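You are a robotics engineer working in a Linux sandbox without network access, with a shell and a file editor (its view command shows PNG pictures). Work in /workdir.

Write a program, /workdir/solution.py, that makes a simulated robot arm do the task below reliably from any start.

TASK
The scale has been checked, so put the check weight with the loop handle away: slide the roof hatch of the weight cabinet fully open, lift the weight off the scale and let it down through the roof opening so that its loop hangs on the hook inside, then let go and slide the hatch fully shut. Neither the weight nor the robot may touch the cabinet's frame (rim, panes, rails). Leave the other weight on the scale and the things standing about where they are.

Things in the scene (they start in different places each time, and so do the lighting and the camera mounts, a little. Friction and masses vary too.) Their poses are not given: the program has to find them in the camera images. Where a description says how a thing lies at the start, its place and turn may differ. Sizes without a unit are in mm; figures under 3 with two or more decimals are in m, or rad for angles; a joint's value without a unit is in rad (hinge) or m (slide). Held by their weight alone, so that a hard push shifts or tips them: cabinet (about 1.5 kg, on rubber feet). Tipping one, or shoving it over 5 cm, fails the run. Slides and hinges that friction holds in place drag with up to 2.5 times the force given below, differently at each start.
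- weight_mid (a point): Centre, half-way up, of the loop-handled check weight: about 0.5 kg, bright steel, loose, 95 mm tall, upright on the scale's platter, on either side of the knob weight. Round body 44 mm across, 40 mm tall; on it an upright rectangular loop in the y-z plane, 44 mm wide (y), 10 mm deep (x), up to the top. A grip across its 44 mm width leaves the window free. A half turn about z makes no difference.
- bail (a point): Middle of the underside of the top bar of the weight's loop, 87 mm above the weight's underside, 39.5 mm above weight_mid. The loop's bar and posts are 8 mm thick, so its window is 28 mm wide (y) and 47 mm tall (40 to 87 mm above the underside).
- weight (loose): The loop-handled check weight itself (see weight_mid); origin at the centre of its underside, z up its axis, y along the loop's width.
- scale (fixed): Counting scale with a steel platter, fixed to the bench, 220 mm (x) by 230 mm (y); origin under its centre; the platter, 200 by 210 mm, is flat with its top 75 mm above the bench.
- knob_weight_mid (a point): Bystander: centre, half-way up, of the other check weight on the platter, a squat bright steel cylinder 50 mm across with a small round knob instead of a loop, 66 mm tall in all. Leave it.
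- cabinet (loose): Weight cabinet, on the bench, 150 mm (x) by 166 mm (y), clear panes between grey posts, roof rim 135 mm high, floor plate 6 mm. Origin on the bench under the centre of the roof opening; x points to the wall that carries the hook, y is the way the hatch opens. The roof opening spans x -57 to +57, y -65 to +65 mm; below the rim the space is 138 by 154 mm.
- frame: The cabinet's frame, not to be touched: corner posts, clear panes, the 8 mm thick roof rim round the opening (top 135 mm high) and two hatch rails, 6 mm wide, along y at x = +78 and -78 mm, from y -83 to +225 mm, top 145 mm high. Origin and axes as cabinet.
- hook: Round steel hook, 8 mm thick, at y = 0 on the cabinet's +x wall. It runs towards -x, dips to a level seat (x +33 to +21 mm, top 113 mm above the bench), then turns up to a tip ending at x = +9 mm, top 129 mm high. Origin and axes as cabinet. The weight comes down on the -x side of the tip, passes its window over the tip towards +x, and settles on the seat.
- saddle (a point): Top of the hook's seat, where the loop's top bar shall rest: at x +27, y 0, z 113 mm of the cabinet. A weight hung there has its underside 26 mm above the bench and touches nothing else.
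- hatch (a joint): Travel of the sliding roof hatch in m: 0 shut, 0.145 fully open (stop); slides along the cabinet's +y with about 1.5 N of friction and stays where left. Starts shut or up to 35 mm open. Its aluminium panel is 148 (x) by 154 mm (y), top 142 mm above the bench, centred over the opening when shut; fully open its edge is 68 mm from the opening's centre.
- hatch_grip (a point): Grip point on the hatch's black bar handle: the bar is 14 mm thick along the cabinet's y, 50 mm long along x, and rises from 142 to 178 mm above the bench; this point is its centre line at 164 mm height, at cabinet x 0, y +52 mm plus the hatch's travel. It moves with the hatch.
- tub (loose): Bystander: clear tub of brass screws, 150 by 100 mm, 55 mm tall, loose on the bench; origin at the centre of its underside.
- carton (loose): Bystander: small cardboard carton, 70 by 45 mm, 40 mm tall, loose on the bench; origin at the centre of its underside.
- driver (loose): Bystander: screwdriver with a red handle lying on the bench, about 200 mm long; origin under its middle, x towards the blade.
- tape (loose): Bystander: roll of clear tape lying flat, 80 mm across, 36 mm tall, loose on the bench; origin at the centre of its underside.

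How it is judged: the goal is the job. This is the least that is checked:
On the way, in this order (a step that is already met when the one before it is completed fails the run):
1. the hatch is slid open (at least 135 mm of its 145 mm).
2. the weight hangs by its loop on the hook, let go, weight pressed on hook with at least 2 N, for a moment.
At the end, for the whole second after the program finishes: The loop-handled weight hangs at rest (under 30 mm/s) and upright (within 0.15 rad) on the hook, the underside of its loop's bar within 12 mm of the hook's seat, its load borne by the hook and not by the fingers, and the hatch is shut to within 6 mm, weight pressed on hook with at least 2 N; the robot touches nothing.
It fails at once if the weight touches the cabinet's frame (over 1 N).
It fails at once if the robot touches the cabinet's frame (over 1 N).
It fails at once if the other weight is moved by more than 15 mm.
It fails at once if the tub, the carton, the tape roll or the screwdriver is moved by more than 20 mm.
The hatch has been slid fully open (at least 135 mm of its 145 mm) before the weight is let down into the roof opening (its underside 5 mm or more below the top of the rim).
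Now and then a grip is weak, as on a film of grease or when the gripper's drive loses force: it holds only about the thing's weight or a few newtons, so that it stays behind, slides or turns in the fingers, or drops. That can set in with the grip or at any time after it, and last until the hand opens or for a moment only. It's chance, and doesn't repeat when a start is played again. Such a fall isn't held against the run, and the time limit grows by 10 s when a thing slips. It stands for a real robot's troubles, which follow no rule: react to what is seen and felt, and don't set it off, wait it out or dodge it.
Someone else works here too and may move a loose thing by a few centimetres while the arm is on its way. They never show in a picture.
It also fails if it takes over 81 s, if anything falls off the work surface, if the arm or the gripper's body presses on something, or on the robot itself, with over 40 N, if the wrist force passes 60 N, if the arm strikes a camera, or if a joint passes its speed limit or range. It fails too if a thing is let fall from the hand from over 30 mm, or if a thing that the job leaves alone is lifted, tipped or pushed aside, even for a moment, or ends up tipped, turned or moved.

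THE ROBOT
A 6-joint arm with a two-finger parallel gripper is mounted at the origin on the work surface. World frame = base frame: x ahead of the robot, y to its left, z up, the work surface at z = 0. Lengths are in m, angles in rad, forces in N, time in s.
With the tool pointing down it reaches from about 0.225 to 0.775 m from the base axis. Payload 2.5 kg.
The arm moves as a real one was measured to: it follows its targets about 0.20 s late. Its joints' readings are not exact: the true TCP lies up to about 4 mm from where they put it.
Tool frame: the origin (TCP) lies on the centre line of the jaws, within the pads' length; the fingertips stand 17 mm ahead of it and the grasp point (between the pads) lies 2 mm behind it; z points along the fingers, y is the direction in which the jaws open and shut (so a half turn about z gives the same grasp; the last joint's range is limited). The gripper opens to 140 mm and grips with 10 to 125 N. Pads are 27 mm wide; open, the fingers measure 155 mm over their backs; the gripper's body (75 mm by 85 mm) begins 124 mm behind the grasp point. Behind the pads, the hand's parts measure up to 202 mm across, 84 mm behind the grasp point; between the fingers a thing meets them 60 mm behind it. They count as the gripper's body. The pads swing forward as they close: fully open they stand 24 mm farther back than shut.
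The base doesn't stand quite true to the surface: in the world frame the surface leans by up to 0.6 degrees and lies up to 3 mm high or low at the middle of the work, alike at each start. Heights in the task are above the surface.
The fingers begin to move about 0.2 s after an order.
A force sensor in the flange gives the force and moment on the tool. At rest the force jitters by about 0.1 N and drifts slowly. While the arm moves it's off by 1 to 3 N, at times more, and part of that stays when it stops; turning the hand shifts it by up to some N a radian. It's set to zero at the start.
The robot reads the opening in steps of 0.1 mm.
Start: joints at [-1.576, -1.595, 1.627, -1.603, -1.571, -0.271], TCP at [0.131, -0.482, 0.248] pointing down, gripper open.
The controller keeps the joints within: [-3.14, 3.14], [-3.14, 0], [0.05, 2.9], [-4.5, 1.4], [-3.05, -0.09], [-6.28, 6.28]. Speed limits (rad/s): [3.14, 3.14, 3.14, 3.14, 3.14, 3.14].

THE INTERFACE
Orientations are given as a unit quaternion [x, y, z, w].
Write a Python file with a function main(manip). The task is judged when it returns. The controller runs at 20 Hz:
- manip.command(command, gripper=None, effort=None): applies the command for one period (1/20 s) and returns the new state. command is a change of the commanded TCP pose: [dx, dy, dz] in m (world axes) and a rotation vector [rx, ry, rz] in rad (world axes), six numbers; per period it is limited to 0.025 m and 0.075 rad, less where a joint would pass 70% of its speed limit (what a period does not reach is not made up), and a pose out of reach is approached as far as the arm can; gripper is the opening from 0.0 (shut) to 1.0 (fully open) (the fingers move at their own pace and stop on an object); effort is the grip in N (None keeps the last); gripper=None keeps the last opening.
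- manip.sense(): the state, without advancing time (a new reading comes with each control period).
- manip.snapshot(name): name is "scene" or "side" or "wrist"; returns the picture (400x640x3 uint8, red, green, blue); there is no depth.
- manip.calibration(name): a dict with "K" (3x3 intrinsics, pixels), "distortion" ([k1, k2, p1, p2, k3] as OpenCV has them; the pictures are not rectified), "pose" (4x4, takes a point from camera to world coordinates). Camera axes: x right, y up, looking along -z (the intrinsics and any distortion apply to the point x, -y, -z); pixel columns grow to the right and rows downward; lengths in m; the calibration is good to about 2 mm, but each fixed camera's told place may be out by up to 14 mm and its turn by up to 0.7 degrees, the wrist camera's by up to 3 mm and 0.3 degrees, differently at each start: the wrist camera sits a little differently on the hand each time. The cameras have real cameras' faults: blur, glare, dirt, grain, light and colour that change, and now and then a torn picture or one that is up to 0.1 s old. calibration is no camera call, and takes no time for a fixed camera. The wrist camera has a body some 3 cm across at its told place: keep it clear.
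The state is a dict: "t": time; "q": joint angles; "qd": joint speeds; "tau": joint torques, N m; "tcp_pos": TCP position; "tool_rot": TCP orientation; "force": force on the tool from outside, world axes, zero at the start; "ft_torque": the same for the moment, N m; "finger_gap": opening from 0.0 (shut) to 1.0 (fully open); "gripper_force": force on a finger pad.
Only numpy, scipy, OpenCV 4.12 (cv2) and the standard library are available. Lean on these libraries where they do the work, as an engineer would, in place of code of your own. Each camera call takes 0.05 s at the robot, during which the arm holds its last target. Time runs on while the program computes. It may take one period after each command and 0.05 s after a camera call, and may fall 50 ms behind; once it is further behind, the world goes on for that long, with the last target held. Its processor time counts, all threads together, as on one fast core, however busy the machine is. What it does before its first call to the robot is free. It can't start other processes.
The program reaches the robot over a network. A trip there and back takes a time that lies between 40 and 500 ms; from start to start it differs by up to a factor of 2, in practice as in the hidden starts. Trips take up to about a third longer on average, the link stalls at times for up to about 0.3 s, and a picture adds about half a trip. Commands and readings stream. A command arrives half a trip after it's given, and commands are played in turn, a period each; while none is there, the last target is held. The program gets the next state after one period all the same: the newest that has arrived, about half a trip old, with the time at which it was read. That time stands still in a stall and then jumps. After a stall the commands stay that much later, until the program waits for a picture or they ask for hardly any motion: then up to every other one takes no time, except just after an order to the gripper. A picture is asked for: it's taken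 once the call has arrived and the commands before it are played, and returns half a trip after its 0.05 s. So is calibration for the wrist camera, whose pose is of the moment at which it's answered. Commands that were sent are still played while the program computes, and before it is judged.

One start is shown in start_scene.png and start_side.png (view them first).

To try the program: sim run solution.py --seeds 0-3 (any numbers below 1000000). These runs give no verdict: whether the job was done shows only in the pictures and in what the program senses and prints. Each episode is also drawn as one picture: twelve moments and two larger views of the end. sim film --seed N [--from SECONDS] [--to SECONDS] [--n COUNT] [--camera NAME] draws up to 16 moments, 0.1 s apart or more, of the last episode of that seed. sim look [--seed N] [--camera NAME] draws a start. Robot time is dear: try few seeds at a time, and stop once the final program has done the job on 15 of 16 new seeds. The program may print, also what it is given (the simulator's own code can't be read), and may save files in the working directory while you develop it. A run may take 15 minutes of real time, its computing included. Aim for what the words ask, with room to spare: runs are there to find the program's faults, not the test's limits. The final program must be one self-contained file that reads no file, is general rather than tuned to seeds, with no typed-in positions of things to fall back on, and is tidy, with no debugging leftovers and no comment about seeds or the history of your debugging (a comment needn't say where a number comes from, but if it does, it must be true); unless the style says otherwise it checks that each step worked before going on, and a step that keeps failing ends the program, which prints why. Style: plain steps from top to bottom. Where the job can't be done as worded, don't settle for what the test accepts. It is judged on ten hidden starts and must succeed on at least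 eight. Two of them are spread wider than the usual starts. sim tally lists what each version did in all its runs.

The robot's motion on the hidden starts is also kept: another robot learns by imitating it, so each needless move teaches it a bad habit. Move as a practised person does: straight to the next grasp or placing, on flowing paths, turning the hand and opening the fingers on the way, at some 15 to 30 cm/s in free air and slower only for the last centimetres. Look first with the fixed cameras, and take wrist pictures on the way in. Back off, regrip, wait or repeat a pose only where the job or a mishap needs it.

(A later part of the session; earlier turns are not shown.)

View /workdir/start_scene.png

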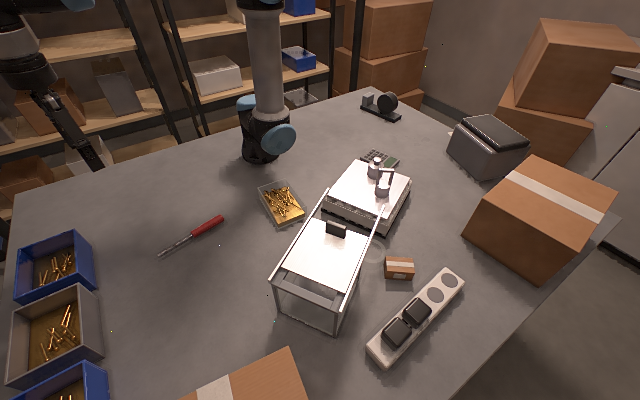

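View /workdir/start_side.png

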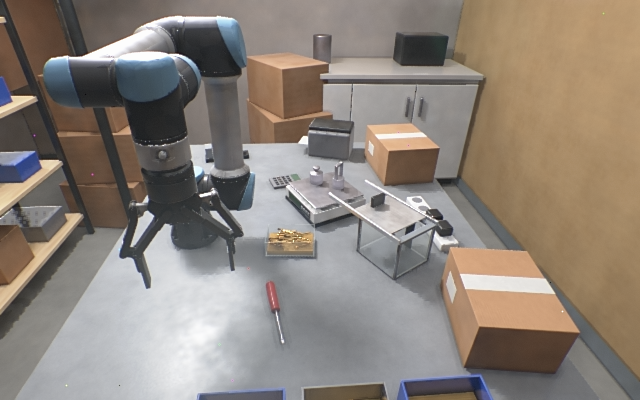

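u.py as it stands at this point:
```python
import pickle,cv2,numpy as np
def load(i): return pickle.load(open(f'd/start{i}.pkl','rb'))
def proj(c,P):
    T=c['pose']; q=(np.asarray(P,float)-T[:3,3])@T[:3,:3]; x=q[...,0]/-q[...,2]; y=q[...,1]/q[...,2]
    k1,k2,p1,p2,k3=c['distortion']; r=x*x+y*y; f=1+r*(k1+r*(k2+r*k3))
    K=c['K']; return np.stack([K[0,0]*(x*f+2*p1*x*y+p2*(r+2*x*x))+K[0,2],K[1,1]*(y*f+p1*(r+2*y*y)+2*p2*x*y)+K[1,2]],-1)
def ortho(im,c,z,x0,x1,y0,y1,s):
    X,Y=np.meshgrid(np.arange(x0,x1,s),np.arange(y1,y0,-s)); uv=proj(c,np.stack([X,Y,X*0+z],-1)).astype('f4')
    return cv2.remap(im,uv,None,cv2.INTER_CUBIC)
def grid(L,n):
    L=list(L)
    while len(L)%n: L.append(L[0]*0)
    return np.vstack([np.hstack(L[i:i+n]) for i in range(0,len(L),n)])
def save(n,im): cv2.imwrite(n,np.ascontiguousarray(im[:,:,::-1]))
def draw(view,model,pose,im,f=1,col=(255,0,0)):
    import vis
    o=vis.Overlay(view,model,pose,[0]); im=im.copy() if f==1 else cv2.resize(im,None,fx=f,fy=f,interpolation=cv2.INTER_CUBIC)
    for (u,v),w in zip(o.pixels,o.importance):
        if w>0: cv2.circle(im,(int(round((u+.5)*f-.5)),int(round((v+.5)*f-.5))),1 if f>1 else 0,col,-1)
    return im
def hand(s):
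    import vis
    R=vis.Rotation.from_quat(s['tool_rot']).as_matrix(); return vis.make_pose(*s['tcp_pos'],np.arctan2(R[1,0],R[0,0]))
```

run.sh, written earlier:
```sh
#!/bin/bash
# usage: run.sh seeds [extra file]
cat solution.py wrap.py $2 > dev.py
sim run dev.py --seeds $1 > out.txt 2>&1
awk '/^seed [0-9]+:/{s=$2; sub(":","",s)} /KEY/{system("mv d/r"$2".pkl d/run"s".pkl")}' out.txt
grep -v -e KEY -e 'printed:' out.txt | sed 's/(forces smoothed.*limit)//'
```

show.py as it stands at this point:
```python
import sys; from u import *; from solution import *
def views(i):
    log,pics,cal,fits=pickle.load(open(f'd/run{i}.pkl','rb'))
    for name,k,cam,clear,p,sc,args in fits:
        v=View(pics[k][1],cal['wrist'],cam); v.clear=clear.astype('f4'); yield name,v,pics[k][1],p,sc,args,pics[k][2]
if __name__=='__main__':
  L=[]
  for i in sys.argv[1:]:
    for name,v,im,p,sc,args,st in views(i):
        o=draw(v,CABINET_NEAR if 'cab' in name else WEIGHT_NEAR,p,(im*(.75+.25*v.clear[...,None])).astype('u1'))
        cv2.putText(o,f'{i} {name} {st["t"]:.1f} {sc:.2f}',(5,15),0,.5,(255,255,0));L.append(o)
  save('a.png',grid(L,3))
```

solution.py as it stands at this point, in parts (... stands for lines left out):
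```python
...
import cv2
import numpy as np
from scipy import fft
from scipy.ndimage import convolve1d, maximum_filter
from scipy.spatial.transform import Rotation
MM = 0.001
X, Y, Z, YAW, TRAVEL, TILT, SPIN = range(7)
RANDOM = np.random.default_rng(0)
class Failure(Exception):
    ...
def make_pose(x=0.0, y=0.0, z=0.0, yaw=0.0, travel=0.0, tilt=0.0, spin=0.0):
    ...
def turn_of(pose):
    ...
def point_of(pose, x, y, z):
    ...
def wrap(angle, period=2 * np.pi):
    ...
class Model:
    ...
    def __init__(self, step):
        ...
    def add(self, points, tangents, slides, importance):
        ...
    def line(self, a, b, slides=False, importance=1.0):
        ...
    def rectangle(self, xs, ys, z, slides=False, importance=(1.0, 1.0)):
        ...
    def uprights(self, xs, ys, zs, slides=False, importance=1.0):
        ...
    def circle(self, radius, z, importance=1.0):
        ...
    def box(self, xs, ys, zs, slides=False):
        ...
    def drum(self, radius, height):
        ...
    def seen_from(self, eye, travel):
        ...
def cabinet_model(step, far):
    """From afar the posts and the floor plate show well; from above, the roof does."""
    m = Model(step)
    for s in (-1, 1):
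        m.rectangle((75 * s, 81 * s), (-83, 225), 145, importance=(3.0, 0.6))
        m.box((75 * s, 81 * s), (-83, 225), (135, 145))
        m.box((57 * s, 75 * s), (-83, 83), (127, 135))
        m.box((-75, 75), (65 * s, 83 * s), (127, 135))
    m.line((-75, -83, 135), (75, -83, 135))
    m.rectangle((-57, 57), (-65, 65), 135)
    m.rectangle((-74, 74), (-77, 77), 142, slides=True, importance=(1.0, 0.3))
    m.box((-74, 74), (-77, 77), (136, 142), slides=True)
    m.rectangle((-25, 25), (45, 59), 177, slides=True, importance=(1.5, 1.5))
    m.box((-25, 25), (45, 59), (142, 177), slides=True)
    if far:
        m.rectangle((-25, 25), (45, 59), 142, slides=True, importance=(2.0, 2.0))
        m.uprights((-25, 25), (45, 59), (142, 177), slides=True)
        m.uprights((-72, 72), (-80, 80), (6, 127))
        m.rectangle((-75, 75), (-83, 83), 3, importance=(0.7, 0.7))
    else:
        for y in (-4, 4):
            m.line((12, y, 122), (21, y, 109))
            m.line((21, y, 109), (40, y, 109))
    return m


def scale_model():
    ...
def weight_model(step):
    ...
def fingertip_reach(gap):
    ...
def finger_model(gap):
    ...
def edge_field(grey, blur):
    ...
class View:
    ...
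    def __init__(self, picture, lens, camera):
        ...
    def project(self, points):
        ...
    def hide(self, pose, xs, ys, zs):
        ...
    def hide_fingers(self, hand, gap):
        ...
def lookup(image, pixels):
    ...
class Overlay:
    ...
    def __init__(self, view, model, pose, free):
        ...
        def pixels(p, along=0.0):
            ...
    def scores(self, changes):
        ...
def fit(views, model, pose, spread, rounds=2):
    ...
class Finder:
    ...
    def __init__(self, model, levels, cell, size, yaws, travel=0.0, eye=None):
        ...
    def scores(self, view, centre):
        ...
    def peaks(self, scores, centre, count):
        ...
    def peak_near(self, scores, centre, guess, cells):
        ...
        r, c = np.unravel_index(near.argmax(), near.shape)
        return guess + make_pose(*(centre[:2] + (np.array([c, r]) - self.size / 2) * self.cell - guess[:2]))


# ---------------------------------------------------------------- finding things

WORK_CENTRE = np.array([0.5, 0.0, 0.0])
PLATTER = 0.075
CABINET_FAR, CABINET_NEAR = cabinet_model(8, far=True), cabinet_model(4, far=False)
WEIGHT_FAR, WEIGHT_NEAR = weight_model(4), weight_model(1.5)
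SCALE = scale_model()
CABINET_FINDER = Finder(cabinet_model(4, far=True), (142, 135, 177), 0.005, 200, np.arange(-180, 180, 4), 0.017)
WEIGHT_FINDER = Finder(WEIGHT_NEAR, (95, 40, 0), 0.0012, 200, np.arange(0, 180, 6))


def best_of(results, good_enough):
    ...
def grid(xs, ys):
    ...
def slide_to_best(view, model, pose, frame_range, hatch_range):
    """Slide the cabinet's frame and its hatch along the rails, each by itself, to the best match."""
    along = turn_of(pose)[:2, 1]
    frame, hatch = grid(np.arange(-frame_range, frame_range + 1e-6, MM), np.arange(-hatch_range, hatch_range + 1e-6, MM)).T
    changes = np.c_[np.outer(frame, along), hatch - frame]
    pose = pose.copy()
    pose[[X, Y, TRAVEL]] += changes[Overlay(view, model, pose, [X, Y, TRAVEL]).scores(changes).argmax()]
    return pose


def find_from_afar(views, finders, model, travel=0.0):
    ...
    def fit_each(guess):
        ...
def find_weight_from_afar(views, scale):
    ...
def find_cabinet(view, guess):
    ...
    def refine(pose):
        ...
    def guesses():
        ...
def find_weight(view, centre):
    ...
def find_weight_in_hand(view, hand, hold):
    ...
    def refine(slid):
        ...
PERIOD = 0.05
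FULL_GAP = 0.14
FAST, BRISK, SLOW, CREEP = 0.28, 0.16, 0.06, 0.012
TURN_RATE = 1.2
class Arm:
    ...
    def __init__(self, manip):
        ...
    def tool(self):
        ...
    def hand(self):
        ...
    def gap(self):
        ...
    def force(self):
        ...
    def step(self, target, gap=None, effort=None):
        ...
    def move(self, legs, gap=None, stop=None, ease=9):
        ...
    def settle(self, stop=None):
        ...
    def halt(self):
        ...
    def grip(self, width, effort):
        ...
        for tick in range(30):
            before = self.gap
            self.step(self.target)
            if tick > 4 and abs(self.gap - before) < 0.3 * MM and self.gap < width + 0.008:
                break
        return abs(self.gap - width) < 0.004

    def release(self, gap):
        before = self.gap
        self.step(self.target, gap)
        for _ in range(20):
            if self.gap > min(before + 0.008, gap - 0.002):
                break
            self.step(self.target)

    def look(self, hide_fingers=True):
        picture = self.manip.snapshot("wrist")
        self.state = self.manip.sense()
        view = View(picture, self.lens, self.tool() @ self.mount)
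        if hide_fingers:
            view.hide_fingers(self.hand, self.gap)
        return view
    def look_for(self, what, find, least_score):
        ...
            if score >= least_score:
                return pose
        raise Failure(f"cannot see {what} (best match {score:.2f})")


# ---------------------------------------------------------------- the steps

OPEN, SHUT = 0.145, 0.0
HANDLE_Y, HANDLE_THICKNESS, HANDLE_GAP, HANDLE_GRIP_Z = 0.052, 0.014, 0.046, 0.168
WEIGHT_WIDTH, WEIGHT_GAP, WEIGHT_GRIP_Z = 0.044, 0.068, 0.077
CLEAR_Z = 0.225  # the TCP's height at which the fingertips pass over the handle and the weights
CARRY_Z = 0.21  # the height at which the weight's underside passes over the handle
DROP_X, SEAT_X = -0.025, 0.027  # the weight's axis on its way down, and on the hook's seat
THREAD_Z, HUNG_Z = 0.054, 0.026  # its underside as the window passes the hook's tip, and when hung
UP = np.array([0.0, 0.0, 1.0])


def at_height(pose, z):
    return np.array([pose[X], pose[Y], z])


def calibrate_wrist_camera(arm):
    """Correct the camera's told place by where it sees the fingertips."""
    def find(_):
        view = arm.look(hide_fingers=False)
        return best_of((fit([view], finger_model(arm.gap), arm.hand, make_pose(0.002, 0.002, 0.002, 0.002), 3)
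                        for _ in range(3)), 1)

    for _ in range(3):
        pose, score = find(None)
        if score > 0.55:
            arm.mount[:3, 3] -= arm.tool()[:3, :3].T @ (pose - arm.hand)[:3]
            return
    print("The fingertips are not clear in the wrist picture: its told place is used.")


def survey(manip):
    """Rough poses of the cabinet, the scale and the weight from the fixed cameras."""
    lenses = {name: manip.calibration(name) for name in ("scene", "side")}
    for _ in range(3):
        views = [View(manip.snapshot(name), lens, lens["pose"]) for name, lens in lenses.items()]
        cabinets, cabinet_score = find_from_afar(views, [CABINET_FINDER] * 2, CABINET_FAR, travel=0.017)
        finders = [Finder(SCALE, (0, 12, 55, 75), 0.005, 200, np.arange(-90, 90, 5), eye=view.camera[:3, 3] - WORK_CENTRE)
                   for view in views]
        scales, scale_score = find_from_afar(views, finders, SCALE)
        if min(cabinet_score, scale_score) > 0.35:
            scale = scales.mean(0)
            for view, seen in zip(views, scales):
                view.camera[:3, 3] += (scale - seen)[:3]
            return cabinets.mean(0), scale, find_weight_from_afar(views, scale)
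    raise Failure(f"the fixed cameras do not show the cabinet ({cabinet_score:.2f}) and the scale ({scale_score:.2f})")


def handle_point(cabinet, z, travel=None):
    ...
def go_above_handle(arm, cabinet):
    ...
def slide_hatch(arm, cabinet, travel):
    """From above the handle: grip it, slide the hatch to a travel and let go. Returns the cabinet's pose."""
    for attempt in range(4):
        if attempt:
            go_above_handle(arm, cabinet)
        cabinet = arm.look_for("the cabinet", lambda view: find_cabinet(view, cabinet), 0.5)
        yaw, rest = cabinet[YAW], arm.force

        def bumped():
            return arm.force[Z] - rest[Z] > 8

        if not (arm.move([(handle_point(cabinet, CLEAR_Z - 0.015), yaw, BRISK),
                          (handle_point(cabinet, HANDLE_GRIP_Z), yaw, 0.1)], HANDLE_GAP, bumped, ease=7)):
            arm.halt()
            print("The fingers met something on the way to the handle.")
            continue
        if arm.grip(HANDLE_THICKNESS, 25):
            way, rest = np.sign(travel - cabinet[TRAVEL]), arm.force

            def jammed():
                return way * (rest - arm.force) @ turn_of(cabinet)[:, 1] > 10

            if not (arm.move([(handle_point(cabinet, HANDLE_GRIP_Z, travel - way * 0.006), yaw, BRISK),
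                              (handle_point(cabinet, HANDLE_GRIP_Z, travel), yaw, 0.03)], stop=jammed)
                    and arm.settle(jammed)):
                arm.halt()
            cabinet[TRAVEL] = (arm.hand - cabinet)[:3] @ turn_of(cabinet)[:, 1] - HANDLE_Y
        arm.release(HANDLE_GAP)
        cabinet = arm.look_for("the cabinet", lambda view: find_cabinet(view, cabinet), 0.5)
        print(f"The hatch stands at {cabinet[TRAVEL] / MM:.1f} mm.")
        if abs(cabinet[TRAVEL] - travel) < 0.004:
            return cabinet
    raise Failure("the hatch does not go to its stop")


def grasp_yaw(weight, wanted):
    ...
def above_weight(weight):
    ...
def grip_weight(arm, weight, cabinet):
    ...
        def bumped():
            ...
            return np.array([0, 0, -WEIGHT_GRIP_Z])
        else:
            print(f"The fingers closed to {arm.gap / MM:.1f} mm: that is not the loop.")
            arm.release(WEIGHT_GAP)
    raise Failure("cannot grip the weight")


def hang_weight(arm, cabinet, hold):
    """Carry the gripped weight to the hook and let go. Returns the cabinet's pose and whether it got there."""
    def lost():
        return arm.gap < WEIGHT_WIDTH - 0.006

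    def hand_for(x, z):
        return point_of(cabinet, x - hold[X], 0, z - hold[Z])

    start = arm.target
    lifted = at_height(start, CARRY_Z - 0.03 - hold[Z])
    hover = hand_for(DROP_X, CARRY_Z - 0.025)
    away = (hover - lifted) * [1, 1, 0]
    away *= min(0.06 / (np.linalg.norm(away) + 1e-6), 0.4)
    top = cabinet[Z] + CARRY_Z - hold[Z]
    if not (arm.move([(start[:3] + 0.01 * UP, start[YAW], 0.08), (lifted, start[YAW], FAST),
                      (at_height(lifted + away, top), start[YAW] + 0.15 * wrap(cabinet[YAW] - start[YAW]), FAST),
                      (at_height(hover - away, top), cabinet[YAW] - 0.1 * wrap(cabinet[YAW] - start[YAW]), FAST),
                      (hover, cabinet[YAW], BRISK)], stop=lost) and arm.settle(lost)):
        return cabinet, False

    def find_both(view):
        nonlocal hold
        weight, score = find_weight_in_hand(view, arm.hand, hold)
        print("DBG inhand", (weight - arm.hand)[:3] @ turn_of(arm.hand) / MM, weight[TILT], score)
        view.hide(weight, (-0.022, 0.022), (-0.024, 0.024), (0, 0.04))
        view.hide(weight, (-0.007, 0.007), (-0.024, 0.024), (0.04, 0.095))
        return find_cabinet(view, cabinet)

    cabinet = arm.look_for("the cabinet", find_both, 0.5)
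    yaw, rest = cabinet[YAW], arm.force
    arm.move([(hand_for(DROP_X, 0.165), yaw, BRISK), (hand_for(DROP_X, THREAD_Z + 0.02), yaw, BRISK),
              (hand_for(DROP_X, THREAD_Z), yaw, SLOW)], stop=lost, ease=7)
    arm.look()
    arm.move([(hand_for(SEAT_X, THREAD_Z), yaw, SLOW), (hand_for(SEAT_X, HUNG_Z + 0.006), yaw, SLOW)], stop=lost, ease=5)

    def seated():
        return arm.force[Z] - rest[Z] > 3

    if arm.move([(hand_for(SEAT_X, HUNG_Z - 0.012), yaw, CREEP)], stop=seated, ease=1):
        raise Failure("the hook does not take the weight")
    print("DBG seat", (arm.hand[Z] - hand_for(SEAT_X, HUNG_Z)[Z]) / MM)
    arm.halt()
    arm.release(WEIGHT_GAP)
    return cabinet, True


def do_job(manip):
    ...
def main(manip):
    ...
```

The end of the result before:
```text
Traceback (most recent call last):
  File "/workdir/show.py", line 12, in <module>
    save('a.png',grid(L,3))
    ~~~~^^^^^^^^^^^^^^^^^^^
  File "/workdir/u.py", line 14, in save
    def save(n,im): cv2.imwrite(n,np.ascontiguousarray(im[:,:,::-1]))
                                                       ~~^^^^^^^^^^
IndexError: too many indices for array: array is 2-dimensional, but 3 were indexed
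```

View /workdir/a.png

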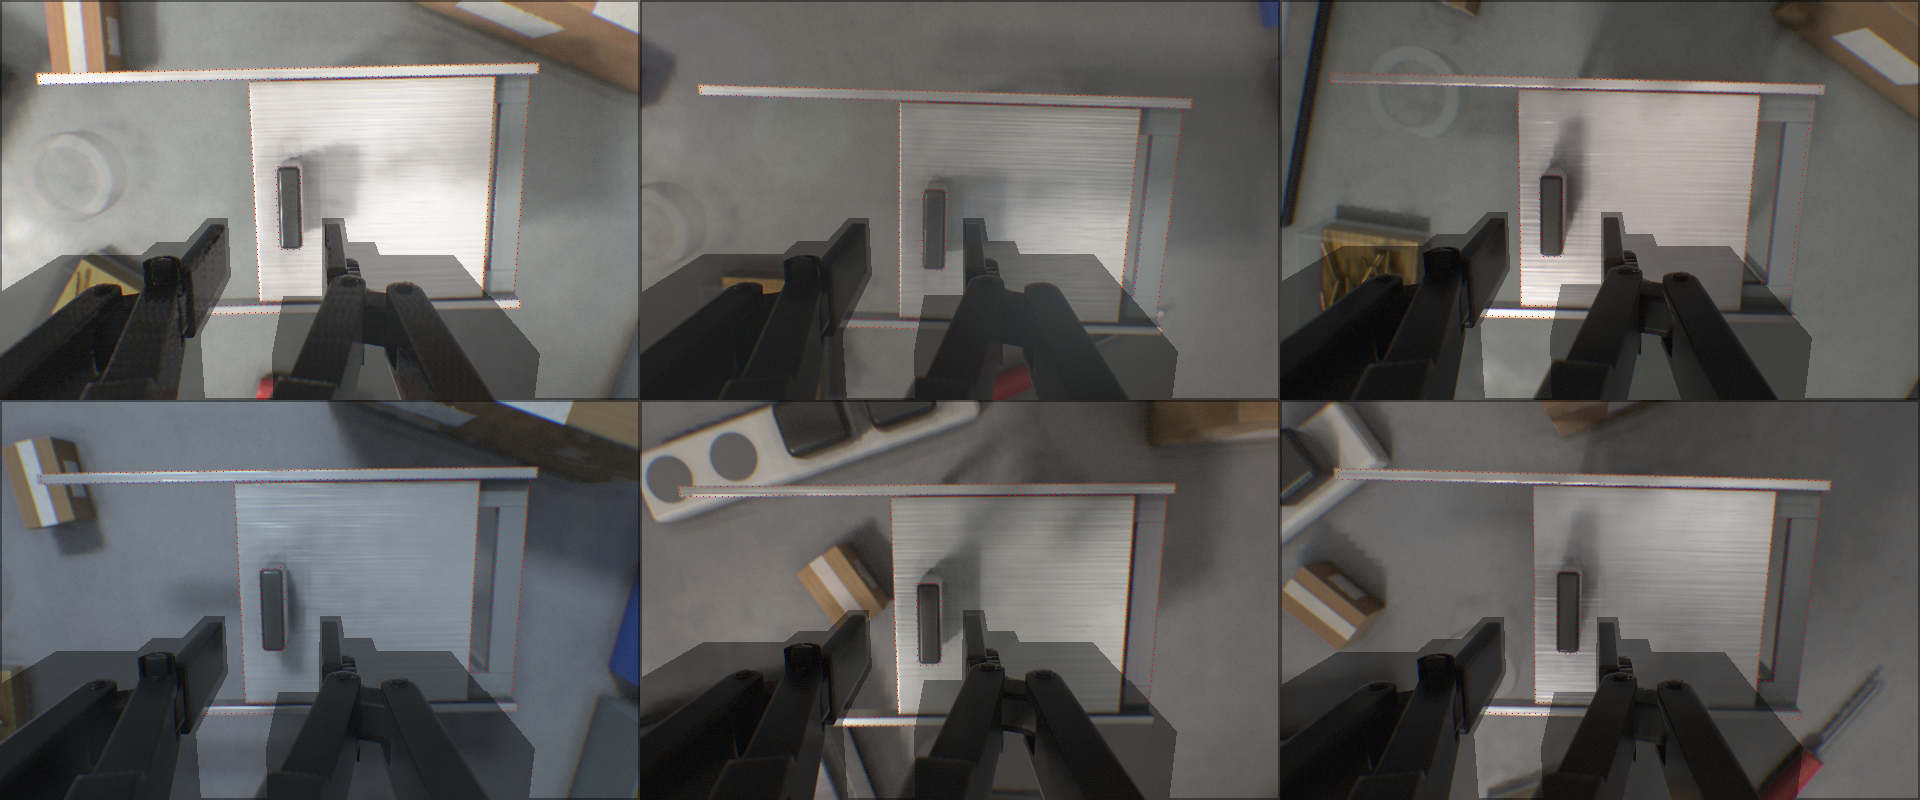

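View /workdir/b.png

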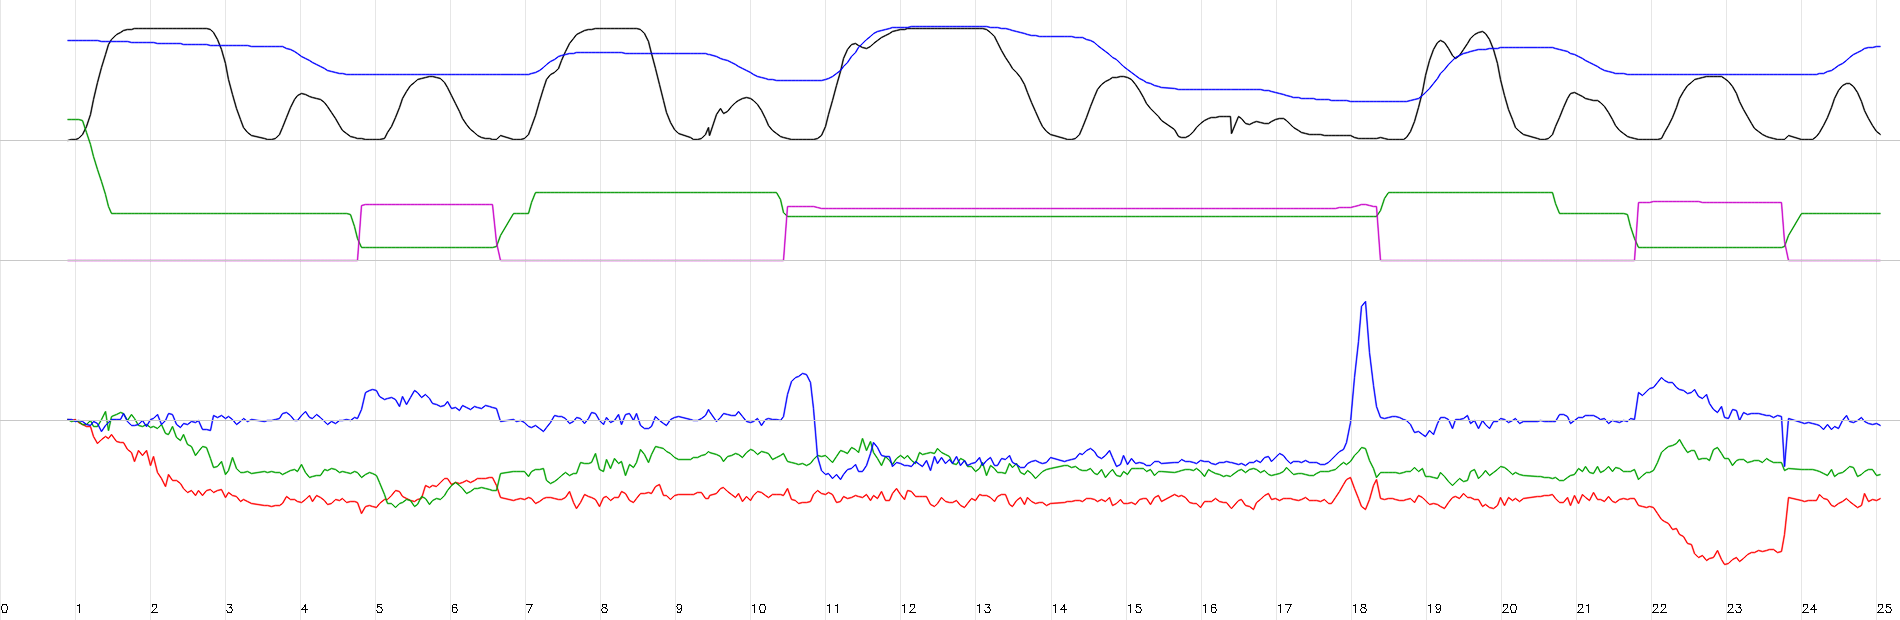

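```bash
cd /workdir; sed -i 's/^import sys; from u import \*; from solution import \*/import sys; from solution import *; from u import */' show.py; python3 show.py 0
```

View /workdir/a.png

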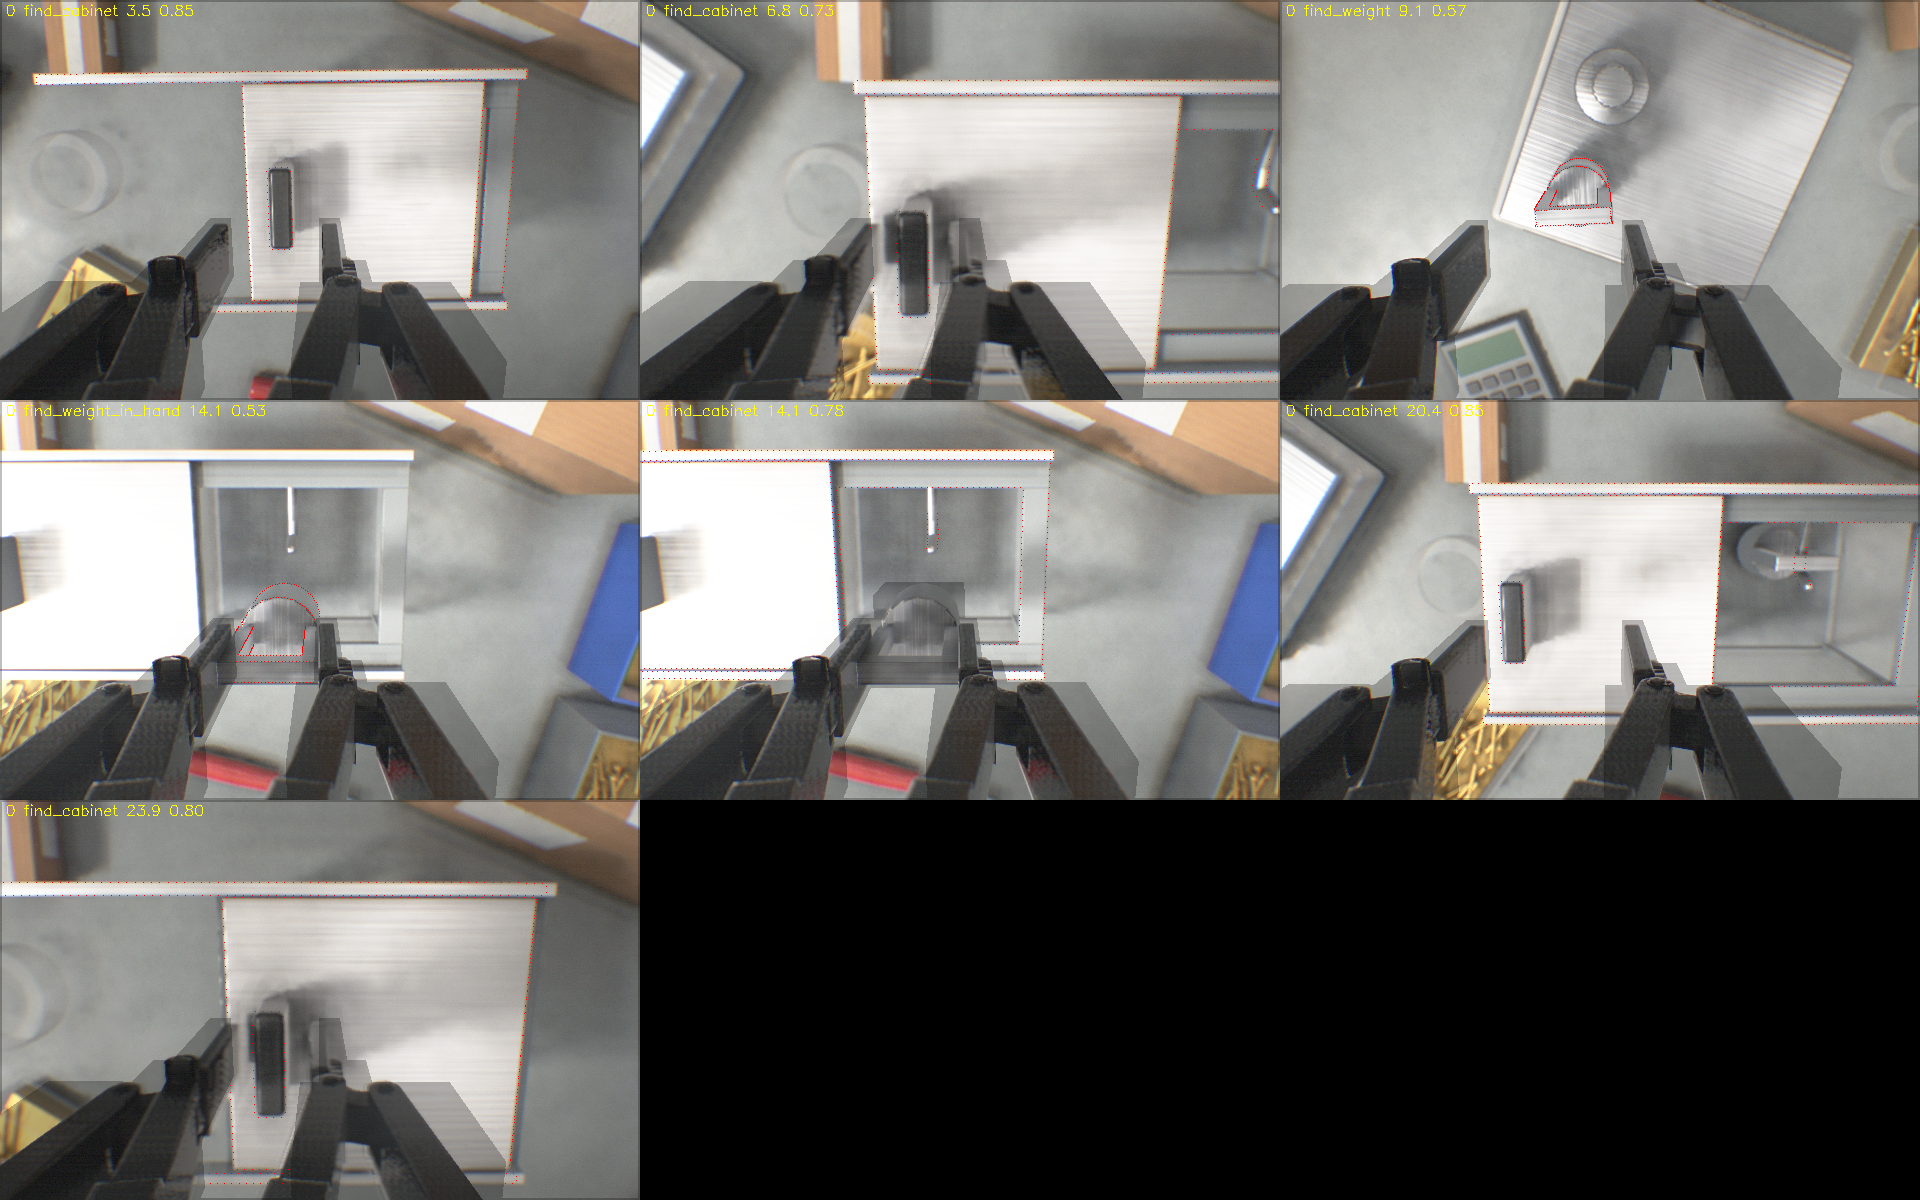

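```bash
cd /workdir; python3 - <<'E'
s=open('solution.py').read()
def rep(a,b,n=1):
    global s
    assert a in s,a
    s=s.replace(a,b)
rep("145, importance=(3.0, 0.6))","145, importance=(3.0 if far else 7.0, 0.6))")
rep("m.line((-75, -83, 135), (75, -83, 135))","m.line((-75, -83, 135), (75, -83, 135), importance=1.0 if far else 0.5)")
rep("m.rectangle((-57, 57), (-65, 65), 135)","m.rectangle((-57, 57), (-65, 65), 135, importance=(0.6, 1.0))")
rep('''    changes = np.c_[np.outer(frame, along), hatch - frame]
''','''    changes = np.c_[np.outer(frame, along), np.clip(hatch - frame, SHUT - pose[TRAVEL], OPEN - pose[TRAVEL])]
''')
rep("OPEN, SHUT = 0.145, 0.0\n","")
rep("PLATTER = 0.075\n","PLATTER = 0.075\nOPEN, SHUT = 0.145, 0.0\n")
a=s.index('def calibrate_wrist_camera');b=s.index('def survey')
s=s[:a]+'''def calibrate_wrist_camera(arm):
    """Correct the camera's told place by where it sees the fingertips."""
    model, spread = finger_model(arm.gap), make_pose(0.002, 0.002, 0.002, 0.002)
    for _ in range(3):
        view = arm.look(hide_fingers=False)
        pose, score = best_of((fit([view], model, arm.hand, spread, 3) for _ in range(4)), 1)
        print("DBG fingers", (pose - arm.hand)[:3] @ turn_of(arm.hand) / MM, score)
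        if score > 0.55:
            arm.mount[:3, 3] -= arm.tool()[:3, :3].T @ (pose - arm.hand)[:3]
            return
    print("The fingertips are not clear in the wrist picture: the camera's told place is used.")


'''+s[b:]
rep("arm.grip(HANDLE_THICKNESS, 25)","arm.grip(HANDLE_THICKNESS, 15)")
rep('''        arm.release(HANDLE_GAP)
        cabinet = arm.look_for("the cabinet", lambda view: find_cabinet(view, cabinet), 0.5)
''','''        arm.step(arm.target, HANDLE_GAP)
        cabinet = arm.look_for("the cabinet", lambda view: find_cabinet(view, cabinet), 0.5)
        arm.release(HANDLE_GAP)
''')
a=s.index('def hang_weight');b=s.index('def main')
s=s[:a]+'''def check_hold(arm, view, hold):
    """The weight's place in the hand, brought up to date if the picture shows that it has slid."""
    weight, score = find_weight_in_hand(view, arm.hand, hold)
    seen = (weight - arm.hand)[:3] @ turn_of(arm.hand)
    print("DBG inhand", seen / MM, weight[TILT], score)
    view.hide(weight, (-0.022, 0.022), (-0.024, 0.024), (0, 0.04))
    view.hide(weight, (-0.007, 0.007), (-0.024, 0.024), (0.04, 0.095))
    if score > 0.4 and np.linalg.norm(seen - hold) > 0.005:
        print(f"The weight has slid {(hold - seen)[Z] / MM:.0f} mm in the fingers.")
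        return seen
    return hold


def carry_to_cabinet(arm, cabinet, hold):
    """Lift the weight clear and bring it over the roof opening. Returns False if it is lost."""
    start, top = arm.target, cabinet[Z] + CARRY_Z - hold[Z]
    lifted = at_height(start, max(top - 0.03, start[Z] + 0.03))
    hover = point_of(cabinet, DROP_X, 0, HOVER_Z - hold[Z])
    ahead, turn = (hover - lifted) * [1, 1, 0], wrap(cabinet[YAW] - start[YAW])
    share = min(0.06 / (np.linalg.norm(ahead) + 1e-6), 0.4)
    legs = [(start[:3] + 0.01 * UP, start[YAW], 0.08), (lifted, start[YAW], FAST),
            (at_height(lifted + share * ahead, top), start[YAW] + share * turn, FAST),
            (at_height(hover - share * ahead, top), cabinet[YAW] - share * turn, FAST),
            (hover, cabinet[YAW], BRISK)]
    return arm.move(legs, stop=arm.lost_weight) and arm.settle(arm.lost_weight)


def hang_weight(arm, cabinet, hold):
    """From above the opening: let the weight down, thread it on the hook and let go, unless it is lost first."""
    def hand_for(x, z):
        return point_of(cabinet, x - hold[X], 0, z - hold[Z])

    def find_both(view):
        nonlocal hold
        hold = check_hold(arm, view, hold)
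        return find_cabinet(view, cabinet)

    def blocked():
        push = (arm.force - rest) @ turn_of(cabinet)
        return arm.lost_weight() or push[Z] > 7 or np.hypot(push[X], push[Y]) > 5

    def seated():
        return arm.lost_weight() or arm.force[Z] - rest[Z] > 3

    for _ in range(3):
        cabinet = arm.look_for("the cabinet", find_both, 0.5)
        if cabinet[TRAVEL] < OPEN - 0.008:
            raise Failure("the hatch is no longer fully open")
        yaw, rest = cabinet[YAW], arm.force
        if arm.move([(hand_for(DROP_X, HOVER_Z - 0.015), yaw, BRISK), (hand_for(DROP_X, THREAD_Z + 0.015), yaw, BRISK),
                     (hand_for(DROP_X, THREAD_Z), yaw, SLOW)], stop=blocked, ease=7):
            hold, rest = check_hold(arm, arm.look(), hold), arm.force
            if arm.move([(hand_for(DROP_X, THREAD_Z), yaw, SLOW), (hand_for(SEAT_X, THREAD_Z), yaw, 0.07),
                         (hand_for(SEAT_X, HUNG_Z + 0.005), yaw, SLOW)], stop=blocked, ease=5) and \\
                    not arm.move([(hand_for(SEAT_X, HUNG_Z - 0.012), yaw, CREEP)], stop=seated, ease=1):
                print("DBG seat", (arm.hand[Z] - hand_for(SEAT_X, HUNG_Z)[Z]) / MM)
                break
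        if arm.lost_weight():
            break
        print("The weight does not go onto the hook: backing out.")
        arm.halt()
        depth = (arm.target - cabinet)[:3] @ turn_of(cabinet) + hold
        legs = [(hand_for(depth[X], max(depth[Z], THREAD_Z)), yaw, SLOW), (hand_for(DROP_X, max(depth[Z], THREAD_Z)), yaw, SLOW),
                (hand_for(DROP_X, HOVER_Z), yaw, BRISK)]
        if not (arm.move(legs, stop=arm.lost_weight, ease=5) and arm.settle(arm.lost_weight)):
            break
    else:
        raise Failure("the weight does not go onto the hook")
    arm.halt()
    return cabinet


def hangs_on_hook(view, cabinet):
    guesses = (make_pose(*point_of(cabinet, SEAT_X + x, y, HUNG_Z), cabinet[YAW] + turn)
               for turn in (0, -0.2, 0.2) for x, y in ((0, 0), (0, -0.005), (0, 0.005)))
    return best_of((fit([view], WEIGHT_NEAR, pose, make_pose(0.002, 0.002, yaw=0.07)) for pose in guesses), 0.5)


def do_job(manip):
    arm = Arm(manip)
    calibrate_wrist_camera(arm)
    cabinet, scale, weight = survey(manip)

    go_above_handle(arm, cabinet)
    cabinet = slide_hatch(arm, cabinet, OPEN)

    weight[Z] = cabinet[Z] + PLATTER
    hold = grip_weight(arm, weight, cabinet)
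    if carry_to_cabinet(arm, cabinet, hold):
        cabinet = hang_weight(arm, cabinet, hold)
    if arm.lost_weight():
        arm.move([(at_height(arm.hand, 0.28), arm.hand[YAW], FAST)], WEIGHT_GAP)
        arm.settle()
        arm.look()
        raise Failure("lost")
    arm.release(WEIGHT_GAP)

    go_above_handle(arm, cabinet)
    cabinet = slide_hatch(arm, cabinet, SHUT)
    arm.move([(at_height(arm.target, CLEAR_Z + 0.01), arm.target[YAW], BRISK)])
    arm.settle()


'''+s[b:]
rep("DROP_X, SEAT_X =","HOVER_Z = 0.185  # and at which it waits for the picture of the opening\nDROP_X, SEAT_X =")
rep('''    def release(self, gap):
        before = self.gap
        self.step(self.target, gap)
        for _ in range(20):
            if self.gap > min(before + 0.008, gap - 0.002):
                break
            self.step(self.target)
''','''    def release(self, gap):
        """Open the fingers and wait until they are well on their way."""
        for _ in range(20):
            if self.gap > gap - 0.015:
                break
            self.step(self.target, gap)

    def lost_weight(self):
        return self.gap < WEIGHT_WIDTH - 0.006
''')
open('solution.py','w').write(s)
E
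./run.sh 1-8 | cut -c1-130
```

```text
seed 1: ran (24.47 s, 0.61 s of it while the program computed)
  peaks : {'wrist_N': 9.96, 'joint_speed': 0.32}
    DBG fingers [-0.7  1.2  0.4] 0.8933151960372925
      [0.5] find_from_afar [ 611.3 -208.5    0.   -17.8   10.4    0.     0. ] 0.54 cpu 0.93
      [0.7] find_from_afar [568.8 195.5   0.   17.8   0.    0.    0. ] 0.49 cpu 0.30
      [3.8] find_cabinet [ 608.6 -201.7   -3.7  -17.2   14.4    0.     0. ] 0.80 cpu 0.18
      [7.0] find_cabinet [ 609.4 -200.5   -2.2  -17.1  142.8    0.     0. ] 0.60 cpu 0.62
    The hatch stands at 142.8 mm.
      [8.8] find_weight [582.4 157.4  72.8 136.4   0.    0.    0. ] 0.61 cpu 0.06
      [12.8] find_weight_in_hand [ 585.4 -192.4  181.3  -17.2    0.    -0.1    0. ] 0.83 cpu 0.03
    DBG inhand [  0.    0.4 -77.9] -0.001768316051746781 0.8310956954956055
      [12.8] find_cabinet [ 607.7 -202.    -2.1  -17.1  143.4    0.     0. ] 0.81 cpu 0.12
      [14.2] find_weight_in_hand [ 583.6 -193.6   52.4  -17.1    0.     0.     0. ] 0.65 cpu 0.03
    DBG inhand [ -0.2   0.9 -78.1] 2.767991864528513e-05 0.6472653746604919
    DBG seat -1.3946191552569875
      [18.6] find_cabinet [ 609.  -201.2   -2.1  -17.1  143.2    0.     0. ] 0.77 cpu 0.06
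      [21.8] find_cabinet [ 608.1 -202.8   -3.4  -17.1    2.4    0.     0. ] 0.75 cpu 0.10
    The hatch stands at 2.4 mm.
    Done: the weight hangs on the hook and the hatch is shut.
seed 2: ran (26.17 s, 0.51 s of it while the program computed)
  peaks : {'wrist_N': 7.9, 'joint_speed': 0.2}; upsets: ['cabinet was moved 19 mm at 4.0 s']
    DBG fingers [-1.3 -1.7  0. ] 0.8680232763290405
      [0.6] find_from_afar [ 459.7 -344.     0.   -19.4   23.     0.     0. ] 0.50 cpu 0.84
      [0.8] find_from_afar [513.1 336.8   0.   -5.5   0.    0.    0. ] 0.56 cpu 0.31
      [3.2] find_cabinet [ 449.5 -353.8   -4.6  -19.5   23.9    0.     0. ] 0.84 cpu 0.20
      [6.4] find_cabinet [ 466.9 -360.6   -3.8  -19.5  144.8    0.     0. ] 0.70 cpu 0.18
    The hatch stands at 144.8 mm.
      [9.4] find_weight [486.5 300.7  71.2 155.4   0.    0.    0. ] 0.59 cpu 0.06
      [14.6] find_weight_in_hand [ 444.2 -352.5  186.8  -19.5    0.     0.4    0. ] 0.67 cpu 0.04
    DBG inhand [  1.2  -0.3 -71. ] 0.007803163367032946 0.6706668734550476
    The weight has slid -6 mm in the fingers.
      [14.6] find_cabinet [ 465.6 -363.6   -5.2  -19.5  144.8    0.     0. ] 0.84 cpu 0.10
      [16.1] find_weight_in_hand [ 442.1 -355.3   52.2  -19.5    0.     0.6    0. ] 0.63 cpu 0.03
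    DBG inhand [  1.6  -0.3 -69.1] 0.01130809687192969 0.6322104334831238
    DBG seat 5.128078216710047
      [20.2] find_cabinet [ 466.3 -362.1   -3.9  -19.5  144.1    0.     0. ] 0.80 cpu 0.10
      [23.5] find_cabinet [ 465.7 -363.    -4.9  -19.5    2.3    0.     0. ] 0.80 cpu 0.10
    The hatch stands at 2.3 mm.
    Done: the weight hangs on the hook and the hatch is shut.
seed 3: ran (24.9 s, 0.54 s of it while the program computed)
  peaks : {'wrist_N': 6.99, 'joint_speed': 0.2}; upsets: ['cabinet was moved 25 mm at 2.7 s']
    DBG fingers [ 0.9 -0.8  2.2] 0.8262521028518677
      [0.6] find_from_afar [ 613.5 -184.3    0.    13.1   21.2    0.     0. ] 0.51 cpu 0.80
      [0.7] find_from_afar [472.6 222.7   0.  -88.9   0.    0.    0. ] 0.46 cpu 0.31
      [3.9] find_cabinet [ 597.7 -162.1   -3.3   13.5   22.6    0.     0. ] 0.82 cpu 0.23
      [7.1] find_cabinet [ 597.6 -161.4   -3.8   13.5  143.6    0.     0. ] 0.59 cpu 0.67
    The hatch stands at 143.6 mm.
      [9.0] find_weight [506.8 216.1  71.2  49.    0.    0.    0. ] 0.61 cpu 0.08
      [13.3] find_weight_in_hand [ 573.1 -166.9  183.9   13.5    0.     0.7    0. ] 0.74 cpu 0.04
    DBG inhand [  0.   -0.  -73.8] 0.012143053851095513 0.7414278388023376
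      [13.3] find_cabinet [ 597.2 -162.8   -4.    13.5  144.8    0.     0. ] 0.75 cpu 0.12
      [14.7] find_weight_in_hand [ 572.4 -167.9   51.9   13.5    0.     0.2    0. ] 0.70 cpu 0.03
    DBG inhand [ -0.    0.5 -76.6] 0.002789606718667696 0.6950958371162415
    DBG seat 0.017662526137787737
      [19.0] find_cabinet [ 597.6 -161.9   -3.8   13.6  143.9    0.     0. ] 0.79 cpu 0.11
      [22.3] find_cabinet [ 597.9 -163.3   -4.2   13.4    1.9    0.     0. ] 0.75 cpu 0.09
    The hatch stands at 1.9 mm.
    Done: the weight hangs on the hook and the hatch is shut.
seed 4: ran (24.44 s, 0.57 s of it while the program computed)
  peaks : {'wrist_N': 8.75, 'joint_speed': 0.34}
    DBG fingers [ 1.2 -0.8 -1.7] 0.8863694071769714
      [0.5] find_from_afar [ 549.2 -249.2    0.    22.3   33.1    0.     0. ] 0.51 cpu 0.76
      [0.7] find_from_afar [452.2 195.1   0.    6.6   0.    0.    0. ] 0.48 cpu 0.32
      [3.4] find_cabinet [ 558.1 -247.2   -4.2   22.7   32.3    0.     0. ] 0.80 cpu 0.23
      [6.8] find_cabinet [ 558.5 -246.5   -4.2   22.8  143.5    0.     0. ] 0.59 cpu 0.48
    The hatch stands at 143.5 mm.
      [8.9] find_weight [401.9 181.7  70.8 173.4   0.    0.    0. ] 0.58 cpu 0.06
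      [13.4] find_weight_in_hand [ 536.2 -255.4  184.1   22.8    0.     0.3    0. ] 0.80 cpu 0.03
    DBG inhand [  1.1  -0.  -73.3] 0.004950609715318736 0.7984009385108948
      [13.4] find_cabinet [ 557.1 -247.8   -3.9   22.9  144.     0.     0. ] 0.77 cpu 0.11
      [14.8] find_weight_in_hand [ 535.2 -256.9   59.4   22.9    0.     0.9    0. ] 0.77 cpu 0.03
    DBG inhand [  1.5  -0.2 -69.3] 0.014990229512353969 0.774965226650238
    The weight has slid -8 mm in the fingers.
    DBG seat 8.835591303584273
      [18.5] find_cabinet [ 558.  -247.    -3.9   22.9  143.5    0.     0. ] 0.81 cpu 0.08
      [21.8] find_cabinet [ 558.2 -248.    -4.8   22.9    1.4    0.     0. ] 0.71 cpu 0.11
    The hatch stands at 1.4 mm.
    Done: the weight hangs on the hook and the hatch is shut.
seed 5: ran (24.89 s, 0.61 s of it while the program computed)
  peaks : {'wrist_N': 15.76, 'joint_speed': 0.46}
    DBG fingers [ 2.8 -1.7 -1.1] 0.8615120053291321
      [0.5] find_from_afar [ 638.1 -130.5    0.   -11.8   16.8    0.     0. ] 0.50 cpu 0.87
      [0.7] find_from_afar [464.  170.9   0.    5.7   0.    0.    0. ] 0.46 cpu 0.26
      [4.1] find_cabinet [ 638.5 -137.9   -1.7  -11.6   17.3    0.     0. ] 0.81 cpu 0.09
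      [7.3] find_cabinet [ 639.  -136.3   -1.7  -11.7  142.6    0.     0. ] 0.59 cpu 0.70
    The hatch stands at 142.6 mm.
      [9.1] find_weight [525.3 168.5  73.3 105.9   0.    0.    0. ] 0.52 cpu 0.12
      [13.1] find_weight_in_hand [ 614.6 -131.   184.6  -11.8    0.     0.5    0. ] 0.63 cpu 0.03
    DBG inhand [  0.5  -0.1 -75.3] 0.009034406151775483 0.6294493675231934
      [13.1] find_cabinet [ 638.2 -138.6   -2.4  -11.6  143.7    0.     0. ] 0.72 cpu 0.11
      [14.5] find_weight_in_hand [ 613.5 -133.1   51.6  -11.6    0.     0.1    0. ] 0.54 cpu 0.03
    DBG inhand [  0.1   0.4 -78.7] 0.0016052636809044583 0.5404510498046875
    DBG seat 0.20670721110083168
      [19.0] find_cabinet [ 638.7 -137.9   -1.8  -11.7  143.3    0.     0. ] 0.78 cpu 0.10
      [22.2] find_cabinet [ 638.2 -138.6   -2.5  -11.6    1.5    0.     0. ] 0.76 cpu 0.10
    The hatch stands at 1.5 mm.
    Done: the weight hangs on the hook and the hatch is shut.
seed 6: ran (26.0 s, 0.68 s of it while the program computed)
  peaks : {'wrist_N': 13.55, 'joint_speed': 0.19}
    DBG fingers [ 0.3 -1.7  2.5] 0.8559955954551697
      [0.5] find_from_afar [ 588.7 -231.     0.   -13.1    9.4    0.     0. ] 0.58 cpu 0.64
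      [0.7] find_from_afar [601.8 151.3   0.    1.1   0.    0.    0. ] 0.50 cpu 0.33
      [3.7] find_cabinet [ 583.6 -240.5   -4.4  -12.7    7.7    0.     0. ] 0.77 cpu 0.09
      [7.2] find_cabinet [ 584.5 -238.7   -2.7  -12.7  142.3    0.     0. ] 0.62 cpu 0.72
    The hatch stands at 142.3 mm.
      [9.3] find_weight [564.  200.3  72.3  23.4   0.    0.    0. ] 0.48 cpu 0.25
      [13.7] find_weight_in_hand [ 560.7 -233.1  185.2  -12.7    0.     0.2    0. ] 0.69 cpu 0.03
    DBG inhand [  0.9  -0.2 -73.7] 0.0027944813307736772 0.6851816177368164
      [13.7] find_cabinet [ 582.9 -240.1   -3.   -12.8  142.5    0.     0. ] 0.76 cpu 0.12
      [15.2] find_weight_in_hand [ 558.3 -234.2   52.7  -12.8    0.     0.2    0. ] 0.61 cpu 0.03
    DBG inhand [  0.1   0.2 -76.9] 0.0033161680035195735 0.6101011037826538
    DBG seat -1.3110524941790658
      [19.9] find_cabinet [ 584.2 -239.5   -2.9  -12.7  142.     0.     0. ] 0.80 cpu 0.12
      [23.3] find_cabinet [ 583.8 -240.4   -3.8  -12.7    1.8    0.     0. ] 0.78 cpu 0.10
    The hatch stands at 1.8 mm.
    Done: the weight hangs on the hook and the hatch is shut.
seed 7: ran (26.57 s, 0.57 s of it while the program computed)
  peaks : {'wrist_N': 6.84, 'joint_speed': 0.19}
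    DBG fingers [ 0.3 -0.2  1.5] 0.7932849526405334
      [0.5] find_from_afar [ 575.4 -334.2    0.     9.7   18.6    0.     0. ] 0.52 cpu 0.71
      [0.6] find_from_afar [507.5 388.3   0.    5.7   0.    0.    0. ] 0.54 cpu 0.28
      [3.3] find_cabinet [ 583.9 -351.9   -5.     9.8   27.8    0.     0. ] 0.81 cpu 0.21
      [6.5] find_cabinet [ 584.  -349.9   -4.4    9.8  142.2    0.     0. ] 0.65 cpu 0.71
    The hatch stands at 142.2 mm.
      [9.5] find_weight [567.9 350.4  70.6  87.7   0.    0.    0. ] 0.47 cpu 0.26
      [15.2] find_weight_in_hand [ 560.9 -353.8  184.3    9.9    0.     0.7    0. ] 0.72 cpu 0.03
    DBG inhand [  1.7  -0.3 -72.9] 0.011674365407424824 0.7162256240844727
      [15.2] find_cabinet [ 582.7 -352.    -5.     9.9  143.5    0.     0. ] 0.83 cpu 0.11
      [16.7] find_weight_in_hand [ 559.7 -355.8   55.4    9.9    0.     1.     0. ] 0.66 cpu 0.03
    DBG inhand [  1.9  -0.1 -72.3] 0.01719491012727469 0.6571125388145447
    The weight has slid -5 mm in the fingers.
    DBG seat 4.106434476722348
      [20.7] find_cabinet [ 583.9 -351.2   -4.3   10.   142.8    0.     0. ] 0.83 cpu 0.10
      [23.9] find_cabinet [ 584.1 -352.2   -5.     9.8    1.9    0.     0. ] 0.77 cpu 0.09
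    The hatch stands at 1.9 mm.
    Done: the weight hangs on the hook and the hatch is shut.
seed 8: ran (29.68 s, 0.74 s of it while the program computed)
  peaks : {'wrist_N': 11.81, 'joint_speed': 0.53}; upsets: ['cabinet was moved 16 mm at 4.7 s']
    DBG fingers [-0.1  0.1  1. ] 0.8366866707801819
      [0.5] find_from_afar [ 506.8 -172.7    0.   -10.1   21.6    0.     0. ] 0.51 cpu 0.81
      [0.7] find_from_afar [502.2 286.1   0.    7.    0.    0.    0. ] 0.47 cpu 0.30
      [3.9] find_cabinet [ 498.8 -162.5   -2.9   -9.4   21.     0.     0. ] 0.79 cpu 0.23
      [7.2] find_cabinet [ 508.  -147.8   -1.9   -9.5  127.8    0.     0. ] 0.67 cpu 0.68
    The hatch stands at 127.8 mm.
      [8.3] find_cabinet [ 507.8 -149.9   -1.5   -9.4  127.7    0.     0. ] 0.82 cpu 0.10
      [10.8] find_cabinet [ 508.1 -148.2   -1.9   -9.5  142.3    0.     0. ] 0.65 cpu 0.64
    The hatch stands at 142.3 mm.
      [13.0] find_weight [502.3 364.3  73.1  96.5   0.    0.    0. ] 0.65 cpu 0.08
      [17.9] find_weight_in_hand [ 482.5 -143.4  180.6   -9.5    0.     0.1    0. ] 0.68 cpu 0.03
    DBG inhand [ -0.7   0.3 -79.2] 0.0024871248287101433 0.677256166934967
      [17.9] find_cabinet [ 507.2 -150.2   -3.2   -9.4  143.     0.     0. ] 0.78 cpu 0.11
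      [19.4] find_weight_in_hand [ 481.5 -145.4   50.5   -9.4    0.     0.2    0. ] 0.56 cpu 0.03
    DBG inhand [ -0.8   0.4 -79.3] 0.0029880480306541508 0.5579043030738831
    DBG seat -0.563907392226698
      [23.6] find_cabinet [ 507.9 -149.3   -1.7   -9.5  142.7    0.     0. ] 0.79 cpu 0.10
      [27.0] find_cabinet [ 507.5 -149.8   -2.8   -9.4    1.3    0.     0. ] 0.76 cpu 0.10
    The hatch stands at 1.3 mm.
    Done: the weight hangs on the hook and the hatch is shut.
seed 1 drawn, picture: /workdir/pics/film_28_1.png
seed 2 drawn, picture: /workdir/pics/film_28_2.png
seed 3 drawn, picture: /workdir/pics/film_28_3.png
seed 4 drawn, picture: /workdir/pics/film_28_4.png
seed 5 drawn, picture: /workdir/pics/film_28_5.png
seed 6 drawn, picture: /workdir/pics/film_28_6.png
seed 7 drawn, picture: /workdir/pics/film_28_7.png
seed 8 drawn, picture: /workdir/pics/film_28_8.png
8 run
```

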